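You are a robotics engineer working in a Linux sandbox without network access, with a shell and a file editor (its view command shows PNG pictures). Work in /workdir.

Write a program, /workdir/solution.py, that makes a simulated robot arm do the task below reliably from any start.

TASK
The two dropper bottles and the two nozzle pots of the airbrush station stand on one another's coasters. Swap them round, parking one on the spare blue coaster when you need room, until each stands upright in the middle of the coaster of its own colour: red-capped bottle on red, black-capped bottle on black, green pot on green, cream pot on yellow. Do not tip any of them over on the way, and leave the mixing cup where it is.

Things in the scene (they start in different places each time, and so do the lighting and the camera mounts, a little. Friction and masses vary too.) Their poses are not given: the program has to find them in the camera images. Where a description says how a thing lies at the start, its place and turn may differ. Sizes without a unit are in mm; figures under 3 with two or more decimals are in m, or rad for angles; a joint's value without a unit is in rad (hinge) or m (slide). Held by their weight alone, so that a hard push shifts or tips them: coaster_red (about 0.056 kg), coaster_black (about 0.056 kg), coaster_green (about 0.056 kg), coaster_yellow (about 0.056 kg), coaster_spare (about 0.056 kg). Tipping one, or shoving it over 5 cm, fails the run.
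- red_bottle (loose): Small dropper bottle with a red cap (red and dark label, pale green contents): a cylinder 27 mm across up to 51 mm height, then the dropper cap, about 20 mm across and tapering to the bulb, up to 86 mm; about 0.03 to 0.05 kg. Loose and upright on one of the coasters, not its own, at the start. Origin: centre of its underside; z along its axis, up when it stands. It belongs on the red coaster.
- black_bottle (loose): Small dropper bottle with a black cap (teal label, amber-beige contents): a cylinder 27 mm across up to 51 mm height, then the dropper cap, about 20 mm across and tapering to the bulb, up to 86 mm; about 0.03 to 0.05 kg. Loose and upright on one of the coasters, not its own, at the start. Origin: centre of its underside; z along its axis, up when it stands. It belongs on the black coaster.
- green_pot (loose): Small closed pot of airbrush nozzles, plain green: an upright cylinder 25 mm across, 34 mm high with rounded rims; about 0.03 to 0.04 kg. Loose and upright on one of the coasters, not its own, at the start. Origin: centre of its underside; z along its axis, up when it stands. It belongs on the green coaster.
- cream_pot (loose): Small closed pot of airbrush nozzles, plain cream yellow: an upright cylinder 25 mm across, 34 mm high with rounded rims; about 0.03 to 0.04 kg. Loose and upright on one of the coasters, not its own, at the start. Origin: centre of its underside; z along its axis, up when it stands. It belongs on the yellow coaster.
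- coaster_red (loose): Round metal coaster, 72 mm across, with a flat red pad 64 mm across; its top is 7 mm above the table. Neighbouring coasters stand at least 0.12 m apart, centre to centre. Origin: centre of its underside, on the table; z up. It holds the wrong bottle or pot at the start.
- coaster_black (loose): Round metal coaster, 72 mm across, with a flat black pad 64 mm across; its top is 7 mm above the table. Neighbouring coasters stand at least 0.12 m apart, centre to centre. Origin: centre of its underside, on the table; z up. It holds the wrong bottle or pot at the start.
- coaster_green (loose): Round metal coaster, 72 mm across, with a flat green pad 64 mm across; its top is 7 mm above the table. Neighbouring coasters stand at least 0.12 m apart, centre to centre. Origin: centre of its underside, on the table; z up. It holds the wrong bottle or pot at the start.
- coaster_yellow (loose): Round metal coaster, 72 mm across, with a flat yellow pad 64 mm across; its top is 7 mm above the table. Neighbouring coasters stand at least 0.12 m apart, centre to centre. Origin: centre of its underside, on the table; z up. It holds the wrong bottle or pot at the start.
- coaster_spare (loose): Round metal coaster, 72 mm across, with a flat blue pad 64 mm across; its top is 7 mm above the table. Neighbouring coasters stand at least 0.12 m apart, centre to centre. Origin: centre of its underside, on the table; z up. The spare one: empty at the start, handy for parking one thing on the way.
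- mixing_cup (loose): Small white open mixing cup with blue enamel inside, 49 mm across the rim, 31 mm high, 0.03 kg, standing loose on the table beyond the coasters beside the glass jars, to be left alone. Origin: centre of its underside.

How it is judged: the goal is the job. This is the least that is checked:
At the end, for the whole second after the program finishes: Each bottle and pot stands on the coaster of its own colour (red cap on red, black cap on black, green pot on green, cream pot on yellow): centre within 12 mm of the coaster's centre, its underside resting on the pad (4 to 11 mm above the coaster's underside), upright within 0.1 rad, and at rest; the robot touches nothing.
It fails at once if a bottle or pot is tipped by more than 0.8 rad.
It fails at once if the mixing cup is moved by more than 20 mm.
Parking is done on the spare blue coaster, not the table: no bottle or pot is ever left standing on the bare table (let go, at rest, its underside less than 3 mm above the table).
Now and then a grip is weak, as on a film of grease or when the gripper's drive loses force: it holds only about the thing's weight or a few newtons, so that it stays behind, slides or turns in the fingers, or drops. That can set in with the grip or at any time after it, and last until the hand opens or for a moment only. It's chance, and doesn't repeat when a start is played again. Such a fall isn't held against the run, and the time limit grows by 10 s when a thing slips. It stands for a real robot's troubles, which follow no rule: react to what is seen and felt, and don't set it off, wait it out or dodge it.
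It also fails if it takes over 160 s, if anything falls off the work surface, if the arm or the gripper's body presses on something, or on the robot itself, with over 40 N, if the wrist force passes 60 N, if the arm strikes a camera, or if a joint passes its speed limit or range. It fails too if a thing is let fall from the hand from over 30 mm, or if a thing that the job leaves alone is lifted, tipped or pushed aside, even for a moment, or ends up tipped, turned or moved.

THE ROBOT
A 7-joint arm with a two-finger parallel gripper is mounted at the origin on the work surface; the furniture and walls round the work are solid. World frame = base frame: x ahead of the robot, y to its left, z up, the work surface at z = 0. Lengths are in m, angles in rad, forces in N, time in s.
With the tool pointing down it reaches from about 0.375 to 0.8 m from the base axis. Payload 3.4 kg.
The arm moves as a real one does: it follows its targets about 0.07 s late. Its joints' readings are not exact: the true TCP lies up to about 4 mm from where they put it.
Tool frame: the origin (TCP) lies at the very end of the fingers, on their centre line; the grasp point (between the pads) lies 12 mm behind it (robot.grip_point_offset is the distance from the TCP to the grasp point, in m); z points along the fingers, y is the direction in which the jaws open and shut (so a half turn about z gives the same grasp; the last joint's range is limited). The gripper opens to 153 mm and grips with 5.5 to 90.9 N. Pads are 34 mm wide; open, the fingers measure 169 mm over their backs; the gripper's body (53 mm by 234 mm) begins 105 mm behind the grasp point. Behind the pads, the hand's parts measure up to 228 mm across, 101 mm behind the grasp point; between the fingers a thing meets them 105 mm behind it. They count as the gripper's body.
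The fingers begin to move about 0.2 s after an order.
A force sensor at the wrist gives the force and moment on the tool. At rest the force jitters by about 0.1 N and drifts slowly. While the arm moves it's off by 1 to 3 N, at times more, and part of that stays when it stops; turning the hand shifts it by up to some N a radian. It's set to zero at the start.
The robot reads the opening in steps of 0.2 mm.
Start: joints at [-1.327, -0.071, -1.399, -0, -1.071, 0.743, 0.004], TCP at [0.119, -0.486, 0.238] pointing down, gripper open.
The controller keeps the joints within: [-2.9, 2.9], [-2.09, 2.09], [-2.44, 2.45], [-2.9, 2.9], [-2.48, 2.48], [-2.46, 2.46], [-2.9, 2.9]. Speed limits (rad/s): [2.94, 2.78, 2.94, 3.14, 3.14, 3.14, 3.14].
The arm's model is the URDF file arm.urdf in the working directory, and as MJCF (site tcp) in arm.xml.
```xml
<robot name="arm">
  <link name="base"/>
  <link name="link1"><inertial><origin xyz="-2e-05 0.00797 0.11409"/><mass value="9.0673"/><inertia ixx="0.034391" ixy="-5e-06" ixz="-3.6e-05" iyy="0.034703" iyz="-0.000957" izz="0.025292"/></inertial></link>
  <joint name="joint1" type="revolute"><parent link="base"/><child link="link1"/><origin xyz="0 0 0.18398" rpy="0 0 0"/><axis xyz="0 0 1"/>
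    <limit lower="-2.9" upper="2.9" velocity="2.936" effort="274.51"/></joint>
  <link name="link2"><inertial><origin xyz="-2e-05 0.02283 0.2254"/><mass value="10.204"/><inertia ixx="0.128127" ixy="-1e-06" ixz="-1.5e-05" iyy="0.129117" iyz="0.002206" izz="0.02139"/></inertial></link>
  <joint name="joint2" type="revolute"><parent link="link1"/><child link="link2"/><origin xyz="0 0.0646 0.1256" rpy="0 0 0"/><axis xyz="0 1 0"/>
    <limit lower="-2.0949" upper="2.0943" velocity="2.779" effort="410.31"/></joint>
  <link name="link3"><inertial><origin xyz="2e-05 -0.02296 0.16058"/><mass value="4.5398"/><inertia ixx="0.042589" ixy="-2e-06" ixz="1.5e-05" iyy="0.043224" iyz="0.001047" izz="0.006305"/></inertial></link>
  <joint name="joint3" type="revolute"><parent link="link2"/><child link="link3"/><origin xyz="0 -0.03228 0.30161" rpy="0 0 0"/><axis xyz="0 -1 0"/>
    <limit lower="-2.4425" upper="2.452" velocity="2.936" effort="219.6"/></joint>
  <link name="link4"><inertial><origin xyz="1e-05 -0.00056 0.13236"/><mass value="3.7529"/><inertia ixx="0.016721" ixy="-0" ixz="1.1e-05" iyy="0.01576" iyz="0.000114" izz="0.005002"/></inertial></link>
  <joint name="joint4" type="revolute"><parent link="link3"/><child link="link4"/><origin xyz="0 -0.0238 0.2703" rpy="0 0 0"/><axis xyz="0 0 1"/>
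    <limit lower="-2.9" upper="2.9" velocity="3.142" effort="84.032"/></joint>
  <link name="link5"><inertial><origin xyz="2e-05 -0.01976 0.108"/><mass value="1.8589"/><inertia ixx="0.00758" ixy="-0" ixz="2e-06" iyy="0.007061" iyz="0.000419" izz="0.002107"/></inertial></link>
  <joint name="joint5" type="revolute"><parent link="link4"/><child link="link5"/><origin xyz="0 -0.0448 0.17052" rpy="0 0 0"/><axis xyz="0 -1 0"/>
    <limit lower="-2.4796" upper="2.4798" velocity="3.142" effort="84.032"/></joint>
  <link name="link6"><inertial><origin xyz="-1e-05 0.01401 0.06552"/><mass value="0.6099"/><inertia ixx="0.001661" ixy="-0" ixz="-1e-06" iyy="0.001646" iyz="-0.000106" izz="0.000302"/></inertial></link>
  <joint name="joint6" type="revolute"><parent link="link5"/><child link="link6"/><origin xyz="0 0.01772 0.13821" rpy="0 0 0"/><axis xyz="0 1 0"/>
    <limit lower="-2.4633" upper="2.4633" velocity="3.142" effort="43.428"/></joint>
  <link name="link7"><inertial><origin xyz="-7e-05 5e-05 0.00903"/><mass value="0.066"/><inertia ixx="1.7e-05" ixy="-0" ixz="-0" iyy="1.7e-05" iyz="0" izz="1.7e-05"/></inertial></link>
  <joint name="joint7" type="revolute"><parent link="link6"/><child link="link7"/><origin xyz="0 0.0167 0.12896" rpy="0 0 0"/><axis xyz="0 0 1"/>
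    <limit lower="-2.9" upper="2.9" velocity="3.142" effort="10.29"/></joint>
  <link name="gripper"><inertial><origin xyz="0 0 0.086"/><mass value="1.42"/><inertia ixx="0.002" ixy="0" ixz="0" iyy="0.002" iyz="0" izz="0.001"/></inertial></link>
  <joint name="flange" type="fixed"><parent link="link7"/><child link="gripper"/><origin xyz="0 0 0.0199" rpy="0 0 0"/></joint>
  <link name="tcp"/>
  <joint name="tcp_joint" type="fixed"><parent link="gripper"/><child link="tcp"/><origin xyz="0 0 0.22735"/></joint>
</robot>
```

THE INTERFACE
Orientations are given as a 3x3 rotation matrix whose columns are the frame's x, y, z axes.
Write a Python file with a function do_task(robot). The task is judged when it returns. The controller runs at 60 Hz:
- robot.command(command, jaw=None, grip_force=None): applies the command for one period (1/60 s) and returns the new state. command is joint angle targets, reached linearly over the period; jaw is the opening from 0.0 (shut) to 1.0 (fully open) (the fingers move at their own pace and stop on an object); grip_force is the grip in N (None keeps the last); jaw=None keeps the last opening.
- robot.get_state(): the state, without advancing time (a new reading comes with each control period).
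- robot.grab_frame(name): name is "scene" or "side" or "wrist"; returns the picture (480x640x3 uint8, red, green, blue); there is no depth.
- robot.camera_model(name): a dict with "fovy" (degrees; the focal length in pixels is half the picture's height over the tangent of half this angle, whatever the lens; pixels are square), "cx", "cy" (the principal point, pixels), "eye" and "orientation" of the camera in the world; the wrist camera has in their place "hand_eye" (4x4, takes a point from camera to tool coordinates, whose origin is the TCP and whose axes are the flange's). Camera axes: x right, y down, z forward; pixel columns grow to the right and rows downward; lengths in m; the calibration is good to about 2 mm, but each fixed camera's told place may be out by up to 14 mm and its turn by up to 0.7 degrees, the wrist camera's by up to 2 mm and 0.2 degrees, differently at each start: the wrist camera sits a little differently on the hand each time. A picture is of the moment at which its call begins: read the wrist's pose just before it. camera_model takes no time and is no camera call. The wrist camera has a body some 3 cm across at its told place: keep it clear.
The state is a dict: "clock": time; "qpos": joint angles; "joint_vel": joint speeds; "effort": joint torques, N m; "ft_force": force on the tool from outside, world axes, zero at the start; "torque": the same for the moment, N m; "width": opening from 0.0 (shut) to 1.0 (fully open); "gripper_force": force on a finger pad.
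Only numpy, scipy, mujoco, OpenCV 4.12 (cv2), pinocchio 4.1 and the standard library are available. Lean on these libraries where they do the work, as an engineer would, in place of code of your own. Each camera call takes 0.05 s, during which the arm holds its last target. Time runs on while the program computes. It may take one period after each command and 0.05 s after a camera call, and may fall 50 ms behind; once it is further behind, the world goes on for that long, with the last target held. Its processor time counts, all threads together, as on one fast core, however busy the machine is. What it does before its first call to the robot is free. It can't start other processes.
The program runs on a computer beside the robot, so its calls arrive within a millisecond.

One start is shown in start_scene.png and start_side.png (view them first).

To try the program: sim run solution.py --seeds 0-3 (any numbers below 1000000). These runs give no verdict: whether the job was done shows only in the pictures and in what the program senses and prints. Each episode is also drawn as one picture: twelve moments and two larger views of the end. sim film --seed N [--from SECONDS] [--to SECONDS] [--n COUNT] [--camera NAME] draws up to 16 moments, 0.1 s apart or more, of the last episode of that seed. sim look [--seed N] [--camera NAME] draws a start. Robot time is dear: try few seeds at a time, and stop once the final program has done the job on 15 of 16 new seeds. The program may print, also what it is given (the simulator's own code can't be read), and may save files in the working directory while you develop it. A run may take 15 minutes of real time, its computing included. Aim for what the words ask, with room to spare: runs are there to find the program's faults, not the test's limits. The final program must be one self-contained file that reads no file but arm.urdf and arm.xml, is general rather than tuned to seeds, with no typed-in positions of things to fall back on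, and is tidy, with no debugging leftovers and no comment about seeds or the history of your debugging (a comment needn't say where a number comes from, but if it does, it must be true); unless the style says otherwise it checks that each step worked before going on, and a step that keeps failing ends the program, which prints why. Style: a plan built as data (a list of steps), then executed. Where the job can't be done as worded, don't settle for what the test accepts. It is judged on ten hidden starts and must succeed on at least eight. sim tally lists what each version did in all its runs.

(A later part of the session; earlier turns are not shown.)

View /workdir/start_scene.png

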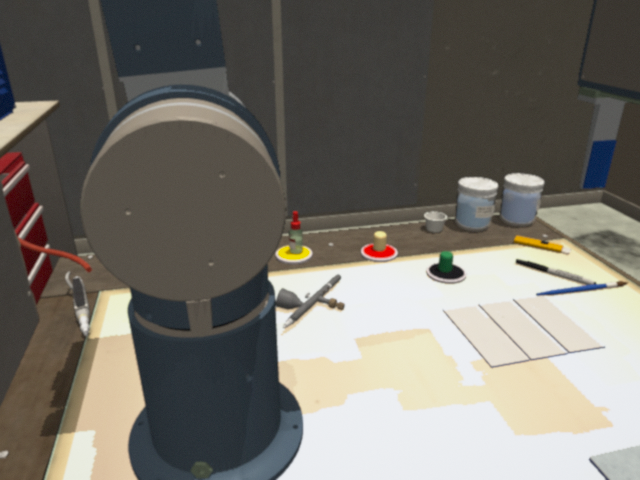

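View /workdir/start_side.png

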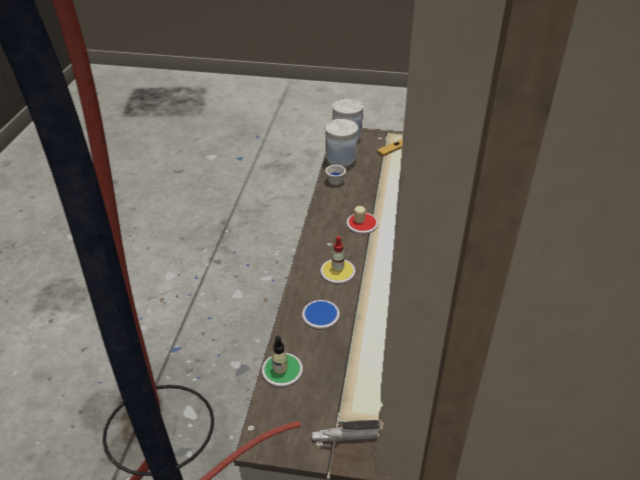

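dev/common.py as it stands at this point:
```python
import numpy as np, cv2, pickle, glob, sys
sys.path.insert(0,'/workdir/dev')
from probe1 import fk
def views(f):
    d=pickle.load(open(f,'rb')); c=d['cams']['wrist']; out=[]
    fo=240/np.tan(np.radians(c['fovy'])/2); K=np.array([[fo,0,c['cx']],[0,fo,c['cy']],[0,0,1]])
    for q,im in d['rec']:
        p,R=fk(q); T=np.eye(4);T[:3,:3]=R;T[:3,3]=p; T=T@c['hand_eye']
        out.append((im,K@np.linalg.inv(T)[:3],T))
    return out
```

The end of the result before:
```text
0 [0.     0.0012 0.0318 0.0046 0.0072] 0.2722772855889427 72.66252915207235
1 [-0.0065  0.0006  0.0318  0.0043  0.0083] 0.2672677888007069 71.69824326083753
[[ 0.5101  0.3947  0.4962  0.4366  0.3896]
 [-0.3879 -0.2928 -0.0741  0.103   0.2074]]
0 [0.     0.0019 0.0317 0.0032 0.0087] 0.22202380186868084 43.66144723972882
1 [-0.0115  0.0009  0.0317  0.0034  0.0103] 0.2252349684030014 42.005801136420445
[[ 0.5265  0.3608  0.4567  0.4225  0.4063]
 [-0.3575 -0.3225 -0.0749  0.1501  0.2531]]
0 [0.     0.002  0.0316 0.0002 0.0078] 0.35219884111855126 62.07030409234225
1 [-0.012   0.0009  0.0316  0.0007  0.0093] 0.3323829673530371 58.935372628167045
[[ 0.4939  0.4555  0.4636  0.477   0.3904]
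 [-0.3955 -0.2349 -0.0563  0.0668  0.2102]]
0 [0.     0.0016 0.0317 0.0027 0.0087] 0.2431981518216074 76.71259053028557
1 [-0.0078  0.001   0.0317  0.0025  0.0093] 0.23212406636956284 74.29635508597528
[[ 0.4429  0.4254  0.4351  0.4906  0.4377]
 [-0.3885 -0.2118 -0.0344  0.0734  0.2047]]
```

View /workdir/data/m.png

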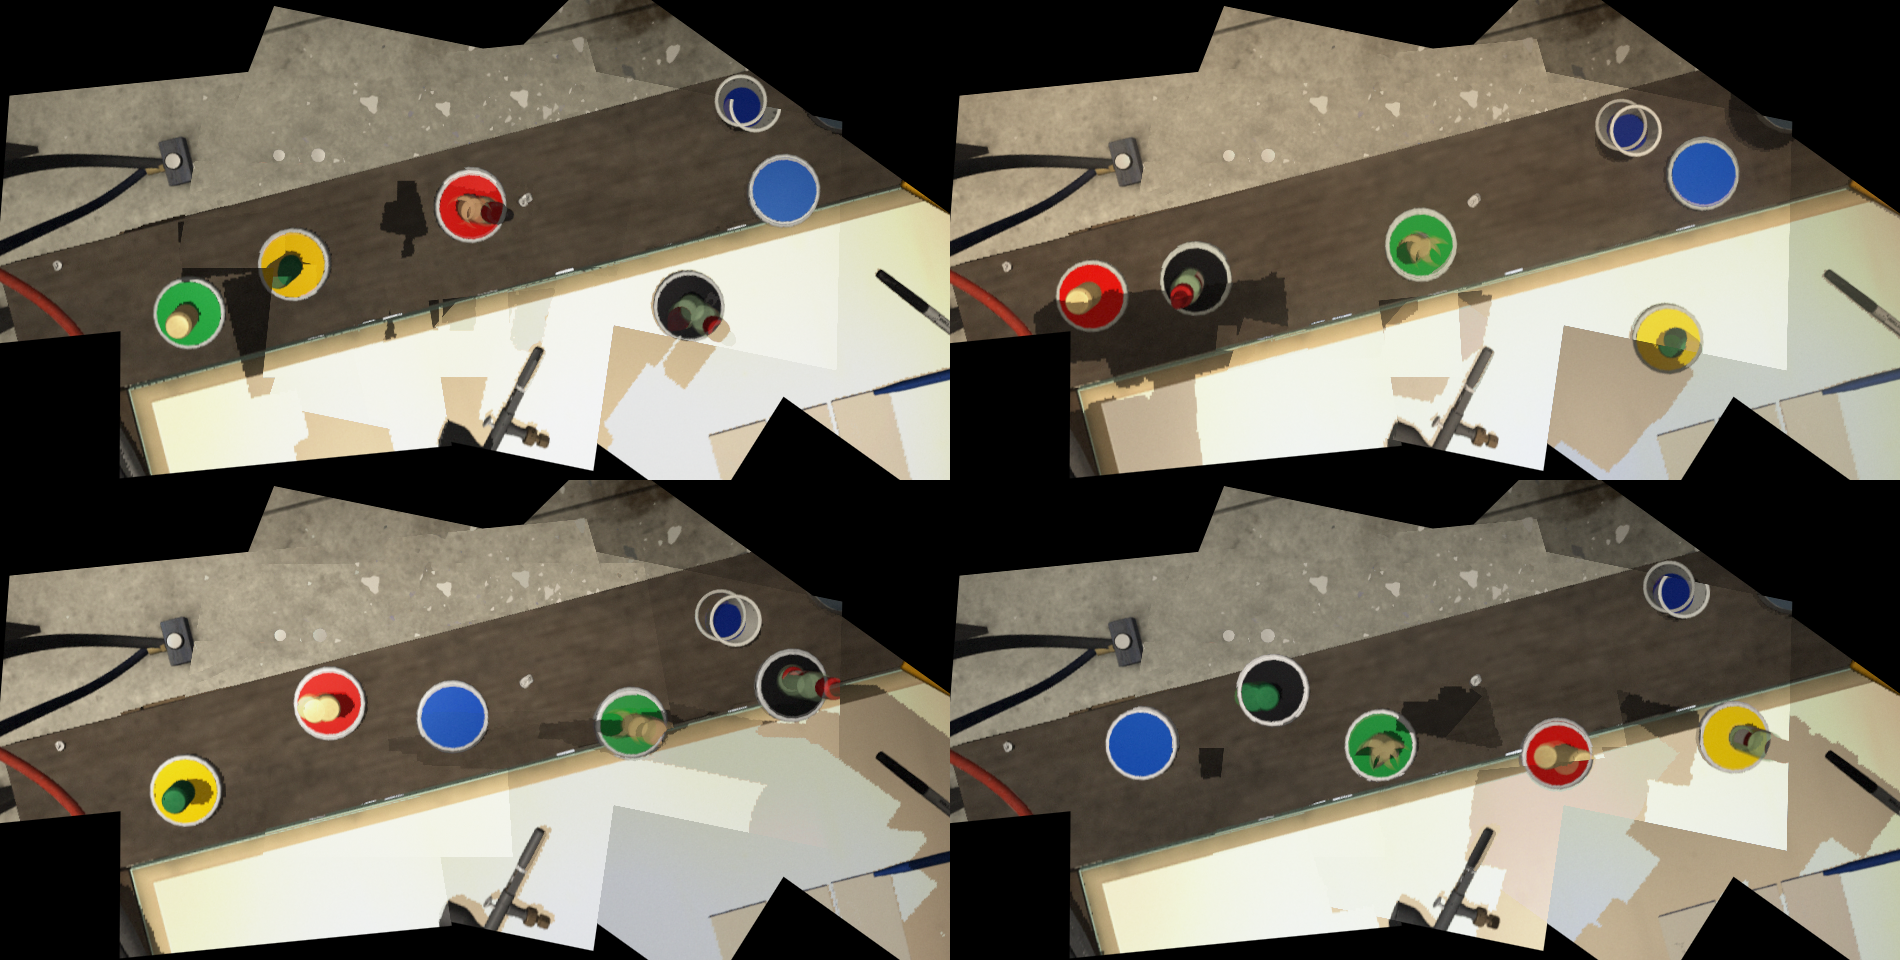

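```bash
cd /workdir; cat > dev/t3.py <<'E'
from common import *
np.set_printoptions(precision=3,suppress=True)
fs=sorted(glob.glob('data/s_*.pkl'))
d=pickle.load(open(fs[3],'rb'))
def ray(n,u,v):
    c=d['cams'][n];f=240/np.tan(np.radians(c['fovy'])/2);r=c['orientation']@[(u-c['cx'])/f,(v-c['cy'])/f,1];return c['eye'],r/np.linalg.norm(r)
def tri(*rs):
    A=sum(np.eye(3)-np.outer(r,r) for e,r in rs);b=sum((np.eye(3)-np.outer(r,r))@e for e,r in rs);p=np.linalg.solve(A,b);return p,[np.linalg.norm(np.cross(p-e,r)) for e,r in rs]
print('hose tip',tri(ray('scene',85,272),ray('side',294,427)))
print('hose far',min((tri(ray('scene',12,245),ray('side',u,v)) for u,v in [(280,429),(265,434),(250,442),(235,452),(220,465),(205,478)]),key=lambda t:t[1][0]))
print('jar top',tri(ray('scene',480,182),ray('side',331,138)))
a=cv2.resize(d['scene'][190:275,430:520],None,fx=8,fy=8,interpolation=cv2.INTER_CUBIC)
b=cv2.resize(d['side'][230:315,290:380],None,fx=8,fy=8,interpolation=cv2.INTER_CUBIC)
cv2.imwrite('data/m.png',np.hstack([a,b])[...,::-1])
import matplotlib
E
python dev/t3.py 2>&1 | grep -v -i matplotlib; python - <<'E'
import sys; sys.path.insert(0,'/workdir/dev')
import os; os.chdir('/workdir')
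from common import *
rows=[]
for f in sorted(glob.glob('data/s_*.pkl')):
    im=views(f)[2][0][110:300]; im=np.hstack([im,views(f)[0][0][110:300,150:420]])
    h=cv2.cvtColor(cv2.GaussianBlur(im,(0,0),.8),cv2.COLOR_RGB2HSV_FULL)
    hv=h.copy();hv[...,1:]=255
    rows.append(np.hstack([cv2.cvtColor(hv,cv2.COLOR_HSV2BGR_FULL),cv2.applyColorMap(h[...,1],cv2.COLORMAP_TURBO)]))
cv2.imwrite('data/m1.png',np.vstack(rows))
E
```

View /workdir/data/m.png

View /workdir/data/m1.png

```text
hose tip (array([0.36 , 0.312, 0.01 ]), [np.float64(0.011952781388668203), np.float64(0.011952781388668112)])
hose far (array([0.404, 0.449, 0.057]), [np.float64(0.0013454228779762128), np.float64(0.001345422877976311)])
jar top (array([ 0.607, -0.445,  0.078]), [np.float64(0.01288984781899121), np.float64(0.012889847818991213)])
Traceback (most recent call last):
  File "/workdir/dev/t3.py", line 15, in <module>
```

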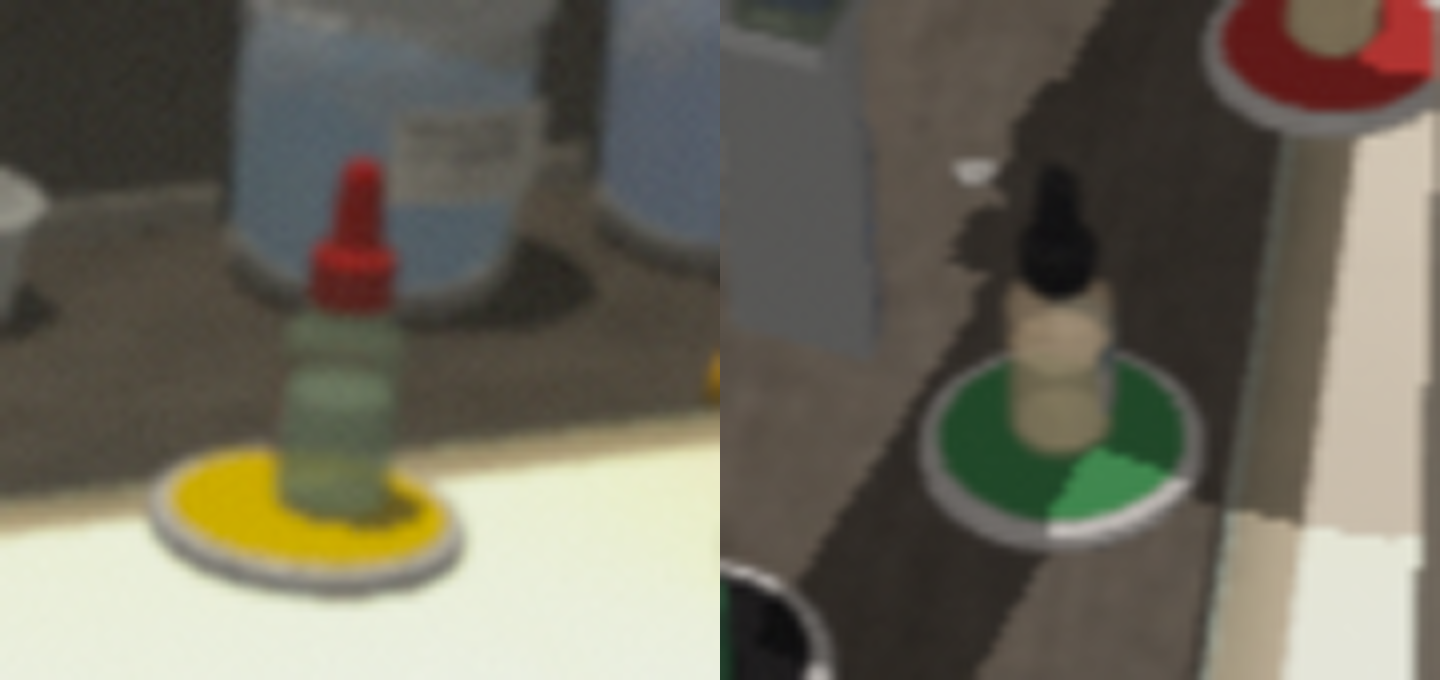

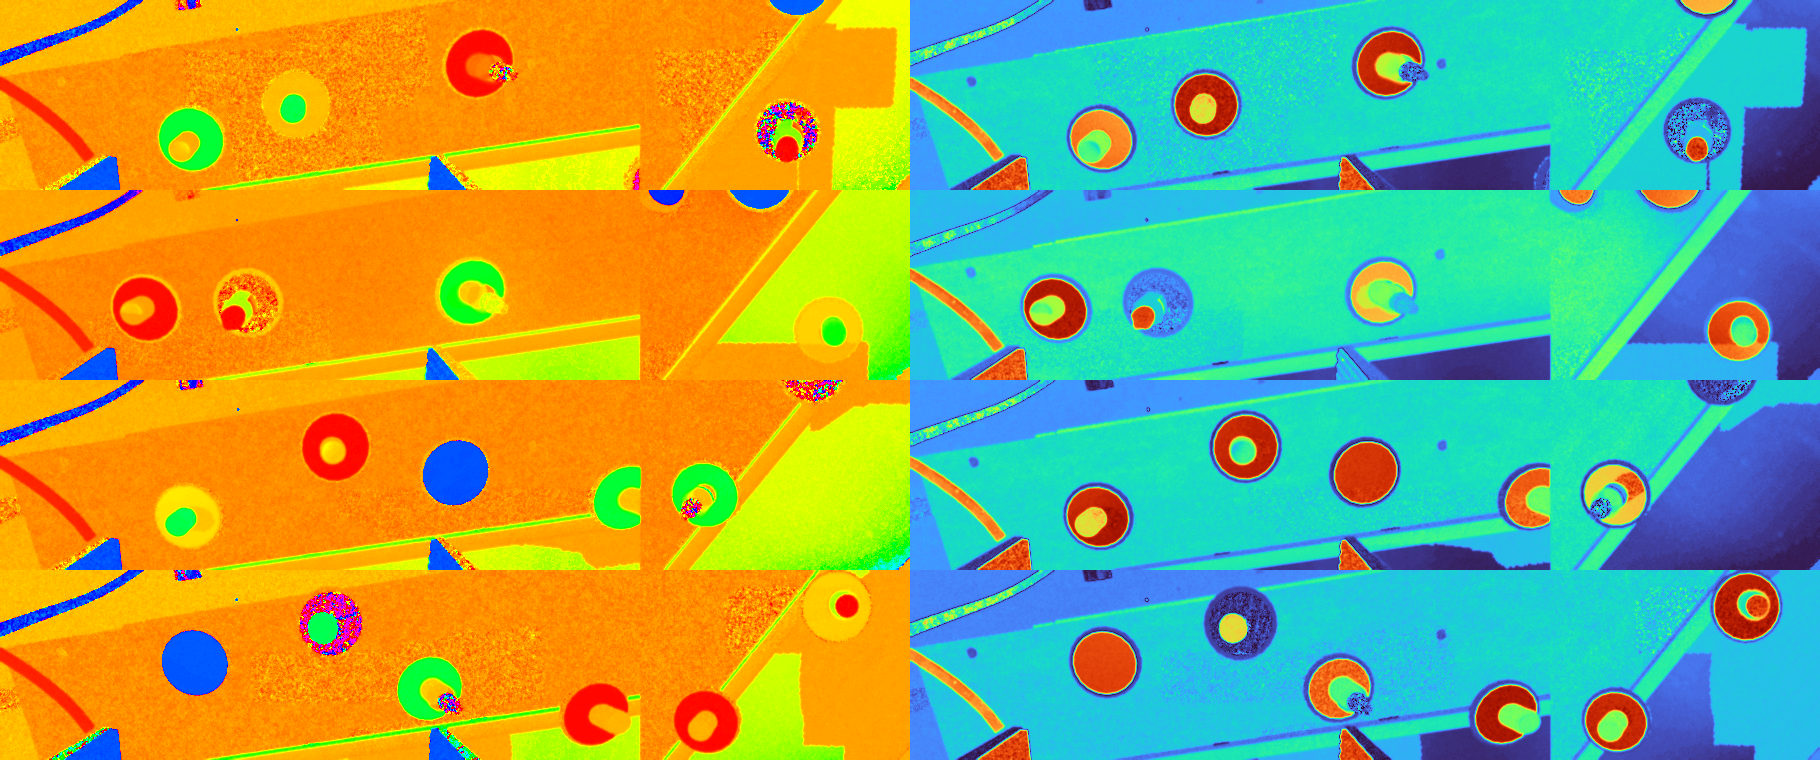

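```bash
cd /workdir; cat > solution.py <<'E'
"""Swap the bottles and pots of the airbrush station onto their own coasters.

The wrist camera surveys the table, the swaps are worked out as a list of steps,
and the steps are executed and checked one by one. Things are carried just above
the table and round the obstacles, so one that slips has hardly any way to fall.
Lengths are in m, angles in rad, forces in N; hues are in degrees.
"""
from dataclasses import dataclass
from functools import cached_property
from typing import NamedTuple

import cv2
import mujoco
import numpy as np
from scipy import ndimage, sparse
from scipy.optimize import linear_sum_assignment
from scipy.sparse.csgraph import dijkstra
from scipy.spatial.transform import Rotation

cv2.setNumThreads(1)

UP = np.array([0.0, 0.0, 1.0])
PERIOD = 1 / 60

# The hand. Pointing DOWN, its jaws open along world y and its camera is on the far side.
DOWN = np.diag([-1.0, 1.0, -1.0])
STROKE = 0.153
OPENING = 0.062
GRIP_FORCE = 20.0
FINGER_WIDTH, FINGER_THICKNESS, FINGER_LENGTH = 0.034, 0.008, 0.113
HAND_RADIUS = 0.028         # of the fingers and what they hold, seen from above
FIRST_HIDDEN_ROW = 385      # the gripper's body fills the wrist picture from here down

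# The station.
PAD_RADIUS, COASTER_RADIUS, COASTER_TOP = 0.032, 0.036, 0.007
CUP_RADIUS, CUP_HEIGHT = 0.0245, 0.031
PADS = ("red", "black", "green", "yellow", "blue")
SPARE = "blue"

# Motion.
SURVEY = ((0.48, -0.38, 0.25), (0.47, -0.19, 0.25), (0.45, 0.0, 0.25), (0.43, 0.19, 0.25))
HOVER = 0.118               # height of the fingertips that clears the bottles
CARRY_LOW = 0.013           # height of a carried thing's underside
CARRY_HIGH = 0.108          # the same where there is no way round
MIN_REACH = 0.35
TOUCH_FORCE = 2.0

# Checks.
CENTRED = 0.006
MIN_RING, MIN_MATCH = 0.45, 0.3
ATTEMPTS = 5

# Hue, saturation and value ranges.
COLOURS = {
    "red": ((-14, 12), (0.55, 1), (25, 255)),
    "yellow": ((38, 62), (0.65, 1), (40, 255)),
    "green": ((115, 165), (0.35, 1), (18, 255)),
    "blue": ((205, 240), (0.5, 1), (25, 255)),
    "black": ((-180, 180), (0, 0.3), (0, 55)),
    "cream": ((28, 58), (0.27, 0.6), (50, 255)),
    "amber": ((15, 70), (0.2, 0.58), (45, 255)),
    "pale green": ((55, 140), (0.1, 0.45), (40, 255)),
}


class Failure(Exception):
    """A step did not work; it may be tried again."""


class Part(NamedTuple):
    """One cylinder of a thing's shape."""
    bottom: float
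    top: float
    radius: float
    colour: str


class Thing(NamedTuple):
    name: str
    home: str
    grip_height: float      # of the fingertips above its underside
    parts: tuple

    @property
    def radius(self):
        return self.parts[0].radius


def bottle(cap, contents):
    return Thing(f"{cap}-capped bottle", cap, 0.024,
                 (Part(0, 0.049, 0.0135, contents), Part(0.052, 0.066, 0.010, cap),
                  Part(0.066, 0.085, 0.0047, cap)))


def pot(colour, home):
    return Thing(f"{colour} pot", home, 0.011, (Part(0.001, 0.033, 0.0125, colour),))


THINGS = (bottle("red", "pale green"), bottle("black", "amber"),
          pot("green", "green"), pot("cream", "yellow"))


class Pose(NamedTuple):
    """Centre of a thing's underside, and its axis."""
    base: np.ndarray
    axis: np.ndarray


def unit(v):
    return v / np.maximum(np.linalg.norm(v, axis=-1, keepdims=True), 1e-9)


def at_height(xy, z):
    xy = np.asarray(xy)[..., :2]
    return np.concatenate([xy, np.broadcast_to(z, xy.shape[:-1])[..., None]], axis=-1)


def distance(a, b):
    """Distance as seen from above."""
    return np.linalg.norm(np.asarray(a)[..., :2] - np.asarray(b)[..., :2], axis=-1)


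# ------------------------------------------------------------------------- vision

class View:
    """A wrist picture and the pose of the tool when it was taken."""

    def __init__(self, image, camera, pos, rot, width):
        self.image = cv2.GaussianBlur(image[:FIRST_HIDDEN_ROW].astype(np.float32), (0, 0), 0.6)
        self.pos, self.rot, self.width = pos, rot, width
        focal = image.shape[0] / 2 / np.tan(np.radians(camera["fovy"]) / 2)
        intrinsics = np.array([[focal, 0, camera["cx"]], [0, focal, camera["cy"]], [0, 0, 1]])
        self.eye = pos + rot @ camera["hand_eye"][:3, 3]
        self.projection = intrinsics @ (rot @ camera["hand_eye"][:3, :3]).T
        self._likeness = {}

    def pixels(self, points):
        rays = (points - self.eye).astype(np.float32) @ self.projection.T.astype(np.float32)
        return rays[..., :2] / rays[..., 2:]

    @staticmethod
    def sample(layer, pixels):
        """Values of a picture-sized layer at an (n, m, 2) array of pixels; 0 outside it."""
        return np.concatenate([cv2.remap(layer, pixels[i:i + 30000], None, cv2.INTER_LINEAR)
                               for i in range(0, len(pixels), 30000)])

    @cached_property
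    def whiteness(self):
        """High on white and metal, low on strong colours and black; shadows shift it evenly."""
        red, green, blue = cv2.split(self.image)
        return cv2.log(cv2.min(cv2.min(red, green), blue) + 8)

    @cached_property
    def tone(self):
        """Colour in which a change of hue counts for more than a change of light."""
        weights = np.array([[1, -1, 0], [0.5, 0.5, -1], [0.12, 0.12, 0.12]], np.float32)
        return cv2.transform(cv2.log(self.image + 10), weights)

    @cached_property
    def hsv(self):
        return cv2.split(cv2.cvtColor(self.image, cv2.COLOR_RGB2HSV))

    def likeness(self, colour):
        """For each pixel, from 0 to 1, how well it fits the named colour."""
        if colour not in self._likeness:
            hue, saturation, value = self.hsv
            (h0, h1), (s0, s1), (v0, v1) = COLOURS[colour]
            if colour == "black":
                saturation = saturation * value / (value + 15)
            hue_off = np.abs(hue - (h0 + h1) / 2)
            hue_off = np.minimum(hue_off, 360 - hue_off) - (h1 - h0) / 2
            off = np.maximum(hue_off / 10, np.maximum(s0 - saturation, saturation - s1) / 0.1)
            off = np.maximum(off, np.maximum(v0 - value, value - v1) / 20)
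            self._likeness[colour] = np.clip(1 - off, 0, 1)
        return self._likeness[colour]

    def unobstructed(self):
        """1 where the picture does not show the fingers, else 0."""
        mask = np.ones(self.image.shape[:2], np.float32)
        inner, half = self.width / 2 - 0.004, FINGER_WIDTH / 2 + 0.004
        for side in (-1, 1):
            corners = np.array([(x, side * y, z) for x in (-half, half)
                                for y in (inner, inner + FINGER_THICKNESS + 0.01)
                                for z in (0.004, -FINGER_LENGTH)])
            outline = self.pixels(self.pos + corners @ self.rot.T).astype(np.int32)
            cv2.fillConvexPoly(mask, cv2.convexHull(outline), 0)
        return mask


def lattice(*axes):
    return np.stack(np.meshgrid(*axes, indexing="ij"), axis=-1)


def maximise(score, centre, spans, steps, rounds=3):
    """Search a grid over centre +- spans, then ever finer grids round the best point."""
    best, spans, steps = (np.array(a, float) for a in (centre, spans, steps))
    for _ in range(rounds):
        counts = np.round(spans / steps).astype(int)
        offsets = lattice(*(np.arange(-n, n + 1) * s for n, s in zip(counts, steps)))
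        trials = best + offsets.reshape(-1, len(best))
        scores = score(trials)
        best = trials[scores.argmax()]
        spans, steps = np.minimum(spans, steps), steps / 2
    return best, float(scores.max())


def circle(radius, count=32):
    angles = np.arange(count) * 2 * np.pi / count
    return radius * np.stack([np.cos(angles), np.sin(angles), 0 * angles], axis=-1)


def ring_score(view, centres, pale_radius, dark_radius):
    """Share of a horizontal circle along which a pale rim borders on something darker."""
    pale, dark = (view.sample(view.whiteness, view.pixels(centres[:, None] + circle(radius)))
                  for radius in (pale_radius, dark_radius))
    return (np.clip((pale - dark) / 0.6, 0, 1) * (dark > 1)).mean(axis=1)


def fit_coaster(view, guess, span=0.008):
    def score(xy):
        centres = at_height(xy, COASTER_TOP)
        return sum(ring_score(view, centres, PAD_RADIUS + gap, PAD_RADIUS - gap)
                   for gap in (0.0008, 0.002)) / 2
    xy, quality = maximise(score, guess[:2], [span] * 2, [0.0015] * 2)
    return at_height(xy, COASTER_TOP), quality


def outline(thing, margin=0.0012):
    """Per part: its colour, and points just inside its outline, just outside it and on its face.

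    The points are given as (sideways, towards the camera, along the axis).
    """
    result = []
    for i, part in enumerate(thing.parts):
        angles = np.radians(np.linspace(-75, 75, 9))
        hidden = thing.parts[i + 1].radius if i + 1 < len(thing.parts) else -1
        rows = [(np.sin(a), -np.cos(a), part.top, 1) for a in angles
                if abs(np.sin(a)) * part.radius > hidden]
        if i == 0 or thing.parts[i - 1].colour != part.colour:
            rows += [(np.sin(a), np.cos(a), part.bottom, -1) for a in angles]
        rows += [(side, 0, z, 0) for side in (-1, 1) for z in np.linspace(part.bottom, part.top, 5)[1:-1]]
        rows = np.array(rows)
        inside, outside = (np.c_[rows[:, :2] * (part.radius + m), rows[:, 2] + rows[:, 3] * m]
                           for m in (-margin, margin))
        face = np.array([(part.radius * np.sin(a), part.radius * np.cos(a), z) for a in (-0.6, 0, 0.6)
                         for z in np.linspace(part.bottom, part.top, 5)[1:-1]])
        result.append((part.colour, inside, outside, face))
    return result


OUTLINES = {thing: outline(thing) for thing in THINGS}


def match_score(view, thing, bases, axes):
    """From 0 to 1, how well the picture shows the thing's outline and colours at each pose."""
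    axes = np.broadcast_to(axes, bases.shape)
    to_eye = view.eye - (bases + axes * thing.parts[-1].top / 2)
    sideways = unit(np.cross(axes, to_eye))
    towards = np.cross(sideways, axes)
    frames = np.stack([sideways, towards, axes], axis=1).astype(np.float32)
    seen_from_below = np.sum(axes * to_eye, axis=1) < 0
    outline_frames = frames.copy()
    outline_frames[seen_from_below, 1] *= -1
    edges, faces = [], []
    for colour, inside, outside, face in OUTLINES[thing]:
        inside, outside = (view.pixels(bases[:, None] + p.astype(np.float32) @ outline_frames)
                           for p in (inside, outside))
        step = view.sample(view.tone, inside) - view.sample(view.tone, outside)
        contrast = np.sqrt(np.einsum("ijk,ijk->ij", step, step))
        likeness = view.likeness(colour)
        edges.append(view.sample(likeness, inside) * np.tanh(contrast / 0.3))
        faces.append(view.sample(likeness, view.pixels(bases[:, None] + face.astype(np.float32) @ frames)))
    return np.hstack(edges).mean(axis=1) * (0.4 + 0.6 * np.hstack(faces).mean(axis=1))


def fit_standing(views, thing, guess, span):
    """Where the thing stands upright near the guess and at its height, and how well that matches."""
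    def score(xy):
        return np.mean([match_score(v, thing, at_height(xy, guess[2]), UP) for v in views], axis=0)
    xy, quality = maximise(score, guess[:2], [span] * 2, [0.002] * 2)
    return at_height(xy, guess[2]), quality


class Hold(NamedTuple):
    """How a thing sits in the hand.

    x, y: where its axis crosses the plane of the fingertips, in the tool frame;
    overhang: its length beyond that plane; tilt: its turn about the jaw axis.
    """
    x: float
    y: float
    overhang: float
    tilt: float


def held_pose(holds):
    """Pose in the tool frame for a Hold, or for each row of an array of them."""
    x, y, overhang, tilt = np.moveaxis(np.asarray(holds), -1, 0)
    axis = np.stack([-np.sin(tilt), 0 * tilt, -np.cos(tilt)], axis=-1)
    return Pose(np.stack([x, y, 0 * x], axis=-1) - axis * overhang[..., None], axis)


def fit_hold(view, thing, guess, spans):
    def score(holds):
        base, axis = held_pose(holds)
        return match_score(view, thing, view.pos + base @ view.rot.T, axis @ view.rot.T)
    hold, quality = maximise(score, guess, spans, (0.002, 0.002, 0.004, 0.08))
    return Hold(*hold), quality


# ------------------------------------------------------------------------ station

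CELL = 0.004
GRID = lattice(np.arange(0.2, 0.72, CELL), np.arange(-0.6, 0.4, CELL))


@dataclass
class Station:
    """What is known of the table."""
    coasters: dict          # pad colour -> centre of the pad
    things: dict            # Thing -> centre of its underside
    cup: np.ndarray
    clutter: np.ndarray     # distance from each GRID cell to a tool or to unseen ground

    def coaster_under(self, point):
        return next((colour for colour, centre in self.coasters.items()
                     if distance(point, centre) < PAD_RADIUS), None)

    def floor(self, point):
        return COASTER_TOP if self.coaster_under(point) else 0.0


def find_rings(views, height, pale_radius, dark_radius, threshold):
    """Centres of the rings of a given size, each from the view most nearly above it."""
    def score(view, xy):
        return ring_score(view, at_height(xy, height), pale_radius, dark_radius)
    found = []
    for view in views:
        cells = GRID[distance(GRID, view.pos) < 0.22]
        scores = score(view, cells)
        while scores.max() > 0.5:
            peak = cells[scores.argmax()]
            scores[distance(cells, peak) < pale_radius] = 0
            xy, quality = maximise(lambda xy: score(view, xy), peak, [CELL] * 2, [CELL / 4] * 2, 1)
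            if quality > threshold:
                found.append((at_height(xy, height), view))
    rings = []
    for centre, view in sorted(found, key=lambda ring: distance(ring[0], ring[1].eye)):
        if all(distance(centre, other) > pale_radius for other, _ in rings):
            rings.append((centre, view))
    return rings


def colour_share(view, colour, points):
    return view.sample(view.likeness(colour), view.pixels(points[None])).mean()


def assign(scores, threshold, what):
    """The column that belongs to each row."""
    rows, columns = linear_sum_assignment(scores, maximize=True)
    if len(rows) < len(scores) or scores[rows, columns].min() < threshold:
        raise Failure(f"could not make out all the {what}")
    return columns


def find_coasters(views):
    rings = find_rings(views, COASTER_TOP, PAD_RADIUS + 0.002, PAD_RADIUS - 0.003, 0.75)
    shares = np.array([[colour_share(view, colour, centre + circle(PAD_RADIUS - 0.005))
                        for centre, view in rings] for colour in PADS])
    return {colour: fit_coaster(rings[i][1], rings[i][0])[0]
            for colour, i in zip(PADS, assign(shares, 0.4, "coasters"))}


def find_cup(views):
    for centre, view in find_rings(views, CUP_HEIGHT, CUP_RADIUS - 0.001, CUP_RADIUS + 0.003, 0.7):
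        enamel = colour_share(view, "blue", at_height(centre, CUP_HEIGHT / 2) + circle(0.006))
        if enamel > 0.5:
            return centre
    raise Failure("could not make out the mixing cup")


def find_things(views, coasters):
    fits = []
    for colour, centre in coasters.items():
        if colour != SPARE:
            nearest = sorted(views, key=lambda view: distance(view.eye, centre))[:2]
            fits.append([fit_standing(nearest, thing, centre, 0.016) for thing in THINGS])
    qualities = np.array([[quality for _, quality in row] for row in fits]).T
    return {thing: fits[i][k][0]
            for k, (thing, i) in enumerate(zip(THINGS, assign(qualities, 0.2, "bottles and pots")))}


def map_clutter(views):
    """Distance to the tools, which are narrow and dark, and to ground that no view shows."""
    blocked = np.ones(GRID.shape[:2], bool)
    kernel = cv2.getStructuringElement(cv2.MORPH_ELLIPSE, (13, 13))
    for view in views:
        pixels = view.pixels(at_height(GRID, 0.005))
        seen = view.sample(view.unobstructed(), pixels) > 0.99
        grey = view.sample(cv2.cvtColor(view.image, cv2.COLOR_RGB2GRAY), pixels) * seen
        ground = cv2.morphologyEx(grey, cv2.MORPH_CLOSE, kernel)
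        blocked &= ~seen | ((grey < 0.6 * ground) & (ground - grey > 65))
    return ndimage.distance_transform_edt(~ndimage.binary_dilation(blocked)) * CELL


def cheapest_path(cost, start, goal):
    """Points along the cheapest way across GRID."""
    index = np.arange(cost.size).reshape(cost.shape)
    links = [(index[1:], index[:-1], 1), (index[:, 1:], index[:, :-1], 1),
             (index[1:, 1:], index[:-1, :-1], 2 ** 0.5), (index[1:, :-1], index[:-1, 1:], 2 ** 0.5)]
    heads, tails = (np.concatenate([link[i].ravel() for link in links]) for i in (0, 1))
    weights = np.concatenate([((cost.flat[a] + cost.flat[b]) * length).ravel() for a, b, length in links])
    graph = sparse.csr_matrix((weights, (heads, tails)), shape=(cost.size, cost.size))
    first, last = (distance(GRID, point).argmin() for point in (start, goal))
    _, onward = dijkstra(graph, directed=False, indices=last, return_predecessors=True)
    cells = [first]
    while cells[-1] != last:
        cells.append(onward[cells[-1]])
    return np.array(cells)


def find_route(station, thing, start, goal):
    """Points from start to goal, and the height at which the thing can be carried along them."""
    gap = np.minimum(station.clutter, distance(GRID, station.cup) - CUP_RADIUS)
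    for other, base in station.things.items():
        if other != thing:
            gap = np.minimum(gap, distance(GRID, base) - other.radius)
    gap -= HAND_RADIUS
    # Whatever lies between the robot's base and things that stand on the table is table too.
    corners = np.vstack([np.zeros(3), station.cup, *(c + circle(0.02, 8) for c in station.coasters.values())])
    table = np.zeros(gap.shape, np.uint8)
    cells = np.round((corners[:, :2] - GRID[0, 0]) / CELL).astype(np.int32)
    cv2.fillConvexPoly(table, cv2.convexHull(cells[:, ::-1].copy()), 1)
    free = (gap > 0.005) & (table > 0) & (distance(GRID, (0, 0)) > MIN_REACH)
    edge = ndimage.distance_transform_edt(table) * CELL
    cost = 1 + 150 * np.maximum(0.025 - gap, 0) + 20 * np.maximum(0.04 - edge, 0) + 200 * ~free
    path = cheapest_path(cost, start, goal)
    points = GRID.reshape(-1, 2)[path]
    at_an_end = np.minimum(distance(points, start), distance(points, goal)) < 0.015
    if not np.all(free.flat[path] | at_an_end):
        return np.array([start[:2], goal[:2]]), CARRY_HIGH
    points = ndimage.gaussian_filter1d(points, 3, axis=0, mode="nearest")
    return np.vstack([start[:2], points[~at_an_end], goal[:2]]), CARRY_LOW


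# ---------------------------------------------------------------------------- arm

class Arm:
    """Cartesian motion, the gripper and the wrist camera."""

    def __init__(self, robot):
        self.model = mujoco.MjModel.from_xml_path("arm.xml")
        self.data = mujoco.MjData(self.model)
        self.robot = robot
        self.camera = robot.camera_model("wrist")
        self.state = robot.get_state()
        self.q = np.array(self.state["qpos"])
        self.posture = self.q.copy()
        self.pos, self.rot = self.tool_pose(self.q)
        self.opening = OPENING

    @property
    def width(self):
        return self.state["width"] * STROKE

    def tool_pose(self, q):
        self.data.qpos[:] = q
        mujoco.mj_kinematics(self.model, self.data)
        site = self.data.site("tcp")
        return site.xpos.copy(), site.xmat.reshape(3, 3).copy()

    def solve(self, pos, rot):
        """Joint angles near the present ones for a tool pose; the spare freedom keeps the posture."""
        q, jacobian = self.q.copy(), np.zeros((6, 7))
        drift = 0.02 * (self.posture - q) * (0, 1, 1, 3, 1, 1, 0)
        for pull in (drift, 0 * drift):
            now_pos, now_rot = self.tool_pose(q)
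            mujoco.mj_comPos(self.model, self.data)
            mujoco.mj_jacSite(self.model, self.data, jacobian[:3], jacobian[3:], self.model.site("tcp").id)
            error = np.r_[pos - now_pos, cv2.Rodrigues(rot @ now_rot.T)[0].ravel()]
            q += pull + jacobian.T @ np.linalg.solve(jacobian @ jacobian.T + 1e-5 * np.eye(6),
                                                     error - jacobian @ pull)
        if np.abs(q - self.q).max() > 2.2 * PERIOD or np.any(np.abs(q) > self.model.jnt_range[:, 1] - 0.05):
            raise Failure(f"the arm cannot reach {np.round(pos, 3)}")
        return q

    def wait(self, seconds):
        for _ in range(max(1, round(seconds / PERIOD))):
            self.state = self.robot.command(self.q, jaw=self.opening / STROKE, grip_force=GRIP_FORCE)

    def step(self, pos, rot):
        self.q = self.solve(pos, rot)
        self.pos, self.rot = pos, rot
        self.wait(PERIOD)

    def move(self, pos, rot=None, speed=0.3):
        """A straight line with a smooth start and stop; speed is the mean speed."""
        start, start_rot = self.pos, self.rot
        shift = np.asarray(pos) - start
        turn = Rotation.from_matrix((start_rot if rot is None else rot) @ start_rot.T).as_rotvec()
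        length, angle = np.linalg.norm(shift), np.linalg.norm(turn)
        count = int(max(length / speed, np.sqrt(length * 4), angle / 0.8, np.sqrt(angle), 0.1) / PERIOD)
        for s in np.arange(1, count + 1) / count:
            s = s ** 3 * (10 - 15 * s + 6 * s * s)
            self.step(start + s * shift, cv2.Rodrigues(s * turn)[0] @ start_rot)

    def rise(self):
        if self.pos[2] < HOVER - 0.001:
            self.move(at_height(self.pos, HOVER))

    def set_jaws(self, opening):
        """Open or shut the jaws and wait until they have stopped."""
        self.opening = opening
        self.wait(0.3)
        for _ in range(30):
            before = self.width
            self.wait(0.1)
            if abs(self.width - before) < 0.0003:
                break

    def look(self, settle=0.2):
        if settle:
            self.wait(settle)
        self.state = self.robot.get_state()
        image = self.robot.grab_frame("wrist")
        return View(image, self.camera, *self.tool_pose(self.state["qpos"]), self.width)

    def lower_until_touch(self, depth, speed=0.008):
        """Go down by at most depth; tell whether something was touched."""
        self.wait(0.1)
        unloaded = []
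        for _ in range(6):
            self.wait(PERIOD)
            unloaded.append(self.state["ft_force"][2])
        for _ in range(int(depth / speed / PERIOD)):
            self.step(self.pos - UP * speed * PERIOD, self.rot)
            if self.state["ft_force"][2] - np.mean(unloaded) > TOUCH_FORCE:
                self.step(self.pos + UP * speed * 0.07, self.rot)
                return True
        return False


# -------------------------------------------------------------------------- skills

class Worker:
    """Carries out the steps of the plan."""

    def __init__(self, arm):
        self.arm = arm
        self.station = None

    def survey(self):
        views = []
        for pos in SURVEY:
            self.arm.move(pos, DOWN)
            views.append(self.arm.look())
        coasters = find_coasters(views)
        self.station = Station(coasters, find_things(views, coasters), find_cup(views), map_clutter(views))

    def locate(self, thing):
        """Hover over the thing and measure where it stands, and the coaster under it."""
        arm, station = self.arm, self.station
        arm.rise()
        arm.move(at_height(station.things[thing], HOVER), DOWN)
        view = arm.look()
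        base, quality = fit_standing([view], thing, station.things[thing], 0.012)
        print(f"   locate {thing.name} {base.round(4)} q={quality:.2f}")
        if quality < MIN_MATCH:
            raise Failure(f"the {thing.name} is not where it was")
        station.things[thing] = base
        if colour := station.coaster_under(base):
            self.update_coaster(view, colour)

    def update_coaster(self, view, colour):
        centre, quality = fit_coaster(view, self.station.coasters[colour])
        print(f"   coaster {colour} {centre.round(4)} q={quality:.2f}")
        if quality > MIN_RING:
            self.station.coasters[colour] = centre

    def grasp(self, thing):
        arm, base = self.arm, self.station.things[thing]
        arm.move(base + UP * thing.grip_height, DOWN, speed=0.12)
        arm.set_jaws(0)
        if abs(arm.width - 2 * thing.radius) > 0.003:
            raise Failure(f"the jaws missed the {thing.name}")
        hold, quality = fit_hold(arm.look(0), thing, Hold(0, 0, thing.grip_height, 0), (0.006, 0.006, 0, 0))
        print(f"   grasp w={arm.width:.4f} f={arm.state['gripper_force']:.1f} {np.round(hold, 4)} q={quality:.2f}")
        return hold

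    def check(self, thing, hold):
        h, quality = fit_hold(self.arm.look(0), thing, hold, (0.004, 0, 0.012, 0.16))
        if abs(self.arm.width - 2 * thing.radius) > 0.003 or abs(h.overhang - hold.overhang) > 0.008:
            print(f"   slip? t={self.arm.state['clock']:.2f} w={self.arm.width:.4f} {np.round(h, 4)} q={quality:.2f}")

    def carry(self, thing, hold, colour):
        arm = self.arm
        offset = arm.rot @ held_pose(hold).base
        points, height = find_route(self.station, thing, arm.pos + offset, self.station.coasters[colour])
        arm.move(at_height(arm.pos, height - offset[2]), speed=0.1)
        arm.wait(0.1)
        self.check(thing, hold)
        points = at_height(points, height) - offset
        along = np.r_[0, np.cumsum(np.linalg.norm(np.diff(points, axis=0), axis=1))]
        print(f"   route {along[-1]:.3f} h={height}")
        done, speed, tick = 0.0, 0.0, 0
        while done < along[-1]:
            speed = min(0.15, speed + 0.5 * PERIOD, 0.005 + np.sqrt(2 * 0.4 * (along[-1] - done)))
            done += speed * PERIOD
            arm.step(np.array([np.interp(done, along, p) for p in points.T]), arm.rot)
            tick += 1
            if tick % 7 == 0:
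                self.check(thing, hold)

    def set_down(self, thing, hold, colour):
        arm = self.arm
        self.update_coaster(arm.look(), colour)
        target = self.station.coasters[colour]
        arm.move(target + UP * 0.004 - arm.rot @ held_pose(hold).base, speed=0.1)
        touched = arm.lower_until_touch(0.009)
        print(f"   touch {touched} z={arm.pos[2] - hold.overhang:.4f}")
        arm.set_jaws(OPENING)
        self.station.things[thing] = target

    def transfer(self, thing, colour):
        self.locate(thing)
        hold = self.grasp(thing)
        self.carry(thing, hold, colour)
        self.set_down(thing, hold, colour)
        self.locate(thing)
        off = distance(self.station.things[thing], self.station.coasters[colour])
        print(f"{self.arm.state['clock']:.1f} s: {thing.name} on {colour}, {off * 1000:.1f} mm off centre")


class Step(NamedTuple):
    thing: Thing
    coaster: str


def make_plan(station):
    """The moves that bring every thing home, parking one whenever no home is free."""
    on = {thing: station.coaster_under(base) for thing, base in station.things.items()}

    def detour(thing):
        here, spare, home = (station.coasters[c] for c in (on[thing], SPARE, thing.home))
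        return distance(here, spare) + distance(spare, home) - distance(here, home)

    plan = []
    while astray := [thing for thing in THINGS if on[thing] != thing.home]:
        ready = [thing for thing in astray if thing.home not in on.values()]
        step = Step(ready[0], ready[0].home) if ready else Step(min(astray, key=detour), SPARE)
        on[step.thing] = step.coaster
        plan.append(step)
    return plan


def do_task(robot):
    worker = Worker(Arm(robot))
    worker.survey()
    for step in make_plan(worker.station):
        worker.transfer(*step)
E
cat > dev/rec.py <<'E'
import sys, time, pickle, numpy as np, cv2
sys.path.insert(0,'/workdir')
import solution
class Rec:
    def __init__(s,r): s.r=r; s.frames=[]; s.log=[]; s.grip_point_offset=r.grip_point_offset
    def command(s,q,jaw=None,grip_force=None):
        st=s.r.command(q,jaw=jaw,grip_force=grip_force); s.log.append(np.r_[st['clock'],st['width'],st['gripper_force'],st['ft_force'],st['qpos'],jaw]); return st
    def get_state(s): return s.r.get_state()
    def camera_model(s,n): return s.r.camera_model(n)
    def grab_frame(s,n):
        st=s.r.get_state(); im=s.r.grab_frame(n); s.frames.append((st,im)); return im
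def do_task(robot):
    r=Rec(robot)
    try: solution.do_task(r)
    finally:
        name=f'data/r_{int(time.time()*1000)}.pkl'; print(name)
        pickle.dump(dict(frames=r.frames,log=np.array(r.log),cam=robot.camera_model('wrist')),open(name,'wb'))
E
cat > dev/t4.py <<'E'
from common import *
import time
sys.path.insert(0,'/workdir')
import solution as S
np.set_printoptions(precision=3,suppress=True)
ims=[]
for f in sorted(glob.glob('data/s_*.pkl')):
    d=pickle.load(open(f,'rb')); V=[S.View(im,d['cams']['wrist'],*fk(q),0.153) for q,im in d['rec'][:3]]
    t=time.process_time();co=S.find_coasters(V);t1=time.process_time();th=S.find_things(V,co);t2=time.process_time();cup=S.find_cup(V);t3=time.process_time();cl=S.map_clutter(V);t4=time.process_time()
    st=S.Station(co,th,cup,cl); print(np.diff([t,t1,t2,t3,t4]),cup)
    for k,c in co.items():
        near=sorted(V,key=lambda v:S.distance(v.eye,c))[:2]
        print(k,c,np.array([S.fit_standing(near,T,c,.016)[1] for T in S.THINGS]),[(T.name,(b-c)[:2]) for T,b in th.items() if S.distance(b,c)<.03])
    im=np.dstack([np.clip(cl/0.03,0,1)*200]*3).astype(np.uint8); im=cv2.resize(im,None,fx=4,fy=4,interpolation=cv2.INTER_NEAREST)
    px=lambda p:tuple(int(x) for x in ((p[:2]-S.GRID[0,0])*1000+2)[::-1])
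    for c in co.values(): cv2.circle(im,px(c),36,(255,0,0),1)
    cv2.circle(im,px(cup),25,(0,255,0),2)
    for s in S.make_plan(st):
        t=time.process_time();p,h=S.find_route(st,s[0],st.things[s[0]],co[s[1]]); print(s[0].name,s[1],h,time.process_time()-t); st.things[s[0]]=co[s[1]]
        cv2.polylines(im,[np.array([px(x) for x in p])],False,(0,0,255),1)
    ims.append(im[::-1,::-1])
cv2.imwrite('data/m.png',np.vstack([np.hstack(ims[:2]),np.hstack(ims[2:])]))
E
python dev/t4.py
```

View /workdir/data/m.png

```text
[0.867 0.69  0.52  0.03 ] [ 0.592 -0.342  0.031]
red [ 0.496 -0.071  0.007] [0.231 0.44  0.005 0.27 ] [('black-capped bottle', array([-0.004,  0.002]))]
black [ 0.395 -0.289  0.007] [0.613 0.201 0.007 0.068] [('red-capped bottle', array([-0.002, -0.002]))]
green [0.387 0.212 0.007] [0.024 0.061 0.271 0.314] [('cream pot', array([-0.003,  0.003]))]
yellow [0.434 0.106 0.007] [0.017 0.084 0.393 0.04 ] [('green pot', array([-0.001,  0.003]))]
blue [ 0.511 -0.384  0.007] [0.009 0.033 0.    0.02 ] []
red-capped bottle blue 0.108 0.04331575599999926
black-capped bottle black 0.108 0.04123667100000006
red-capped bottle red 0.108 0.04060059199999966
green pot blue 0.108 0.04245736200000039
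cream pot yellow 0.108 0.044443154999999734
green pot green 0.108 0.03973135999999933
Traceback (most recent call last):
  File "/workdir/dev/t4.py", line 9, in <module>
    t=time.process_time();co=S.find_coasters(V);t1=time.process_time();th=S.find_things(V,co);t2=time.process_time();cup=S.find_cup(V);t3=time.process_time();cl=S.map_clutter(V);t4=time.process_time()
                                                                          ~~~~~~~~~~~~~^^^^^^
  File "/workdir/solution.py", line 390, in find_things
    for k, (thing, i) in enumerate(zip(THINGS, assign(qualities, 0.2, "bottles and pots")))}
                                               ~~~~~~^^^^^^^^^^^^^^^^^^^^^^^^^^^^^^^^^^^^
  File "/workdir/solution.py", line 362, in assign
    raise Failure(f"could not make out all the {what}")
solution.Failure: could not make out all the bottles and pots
```

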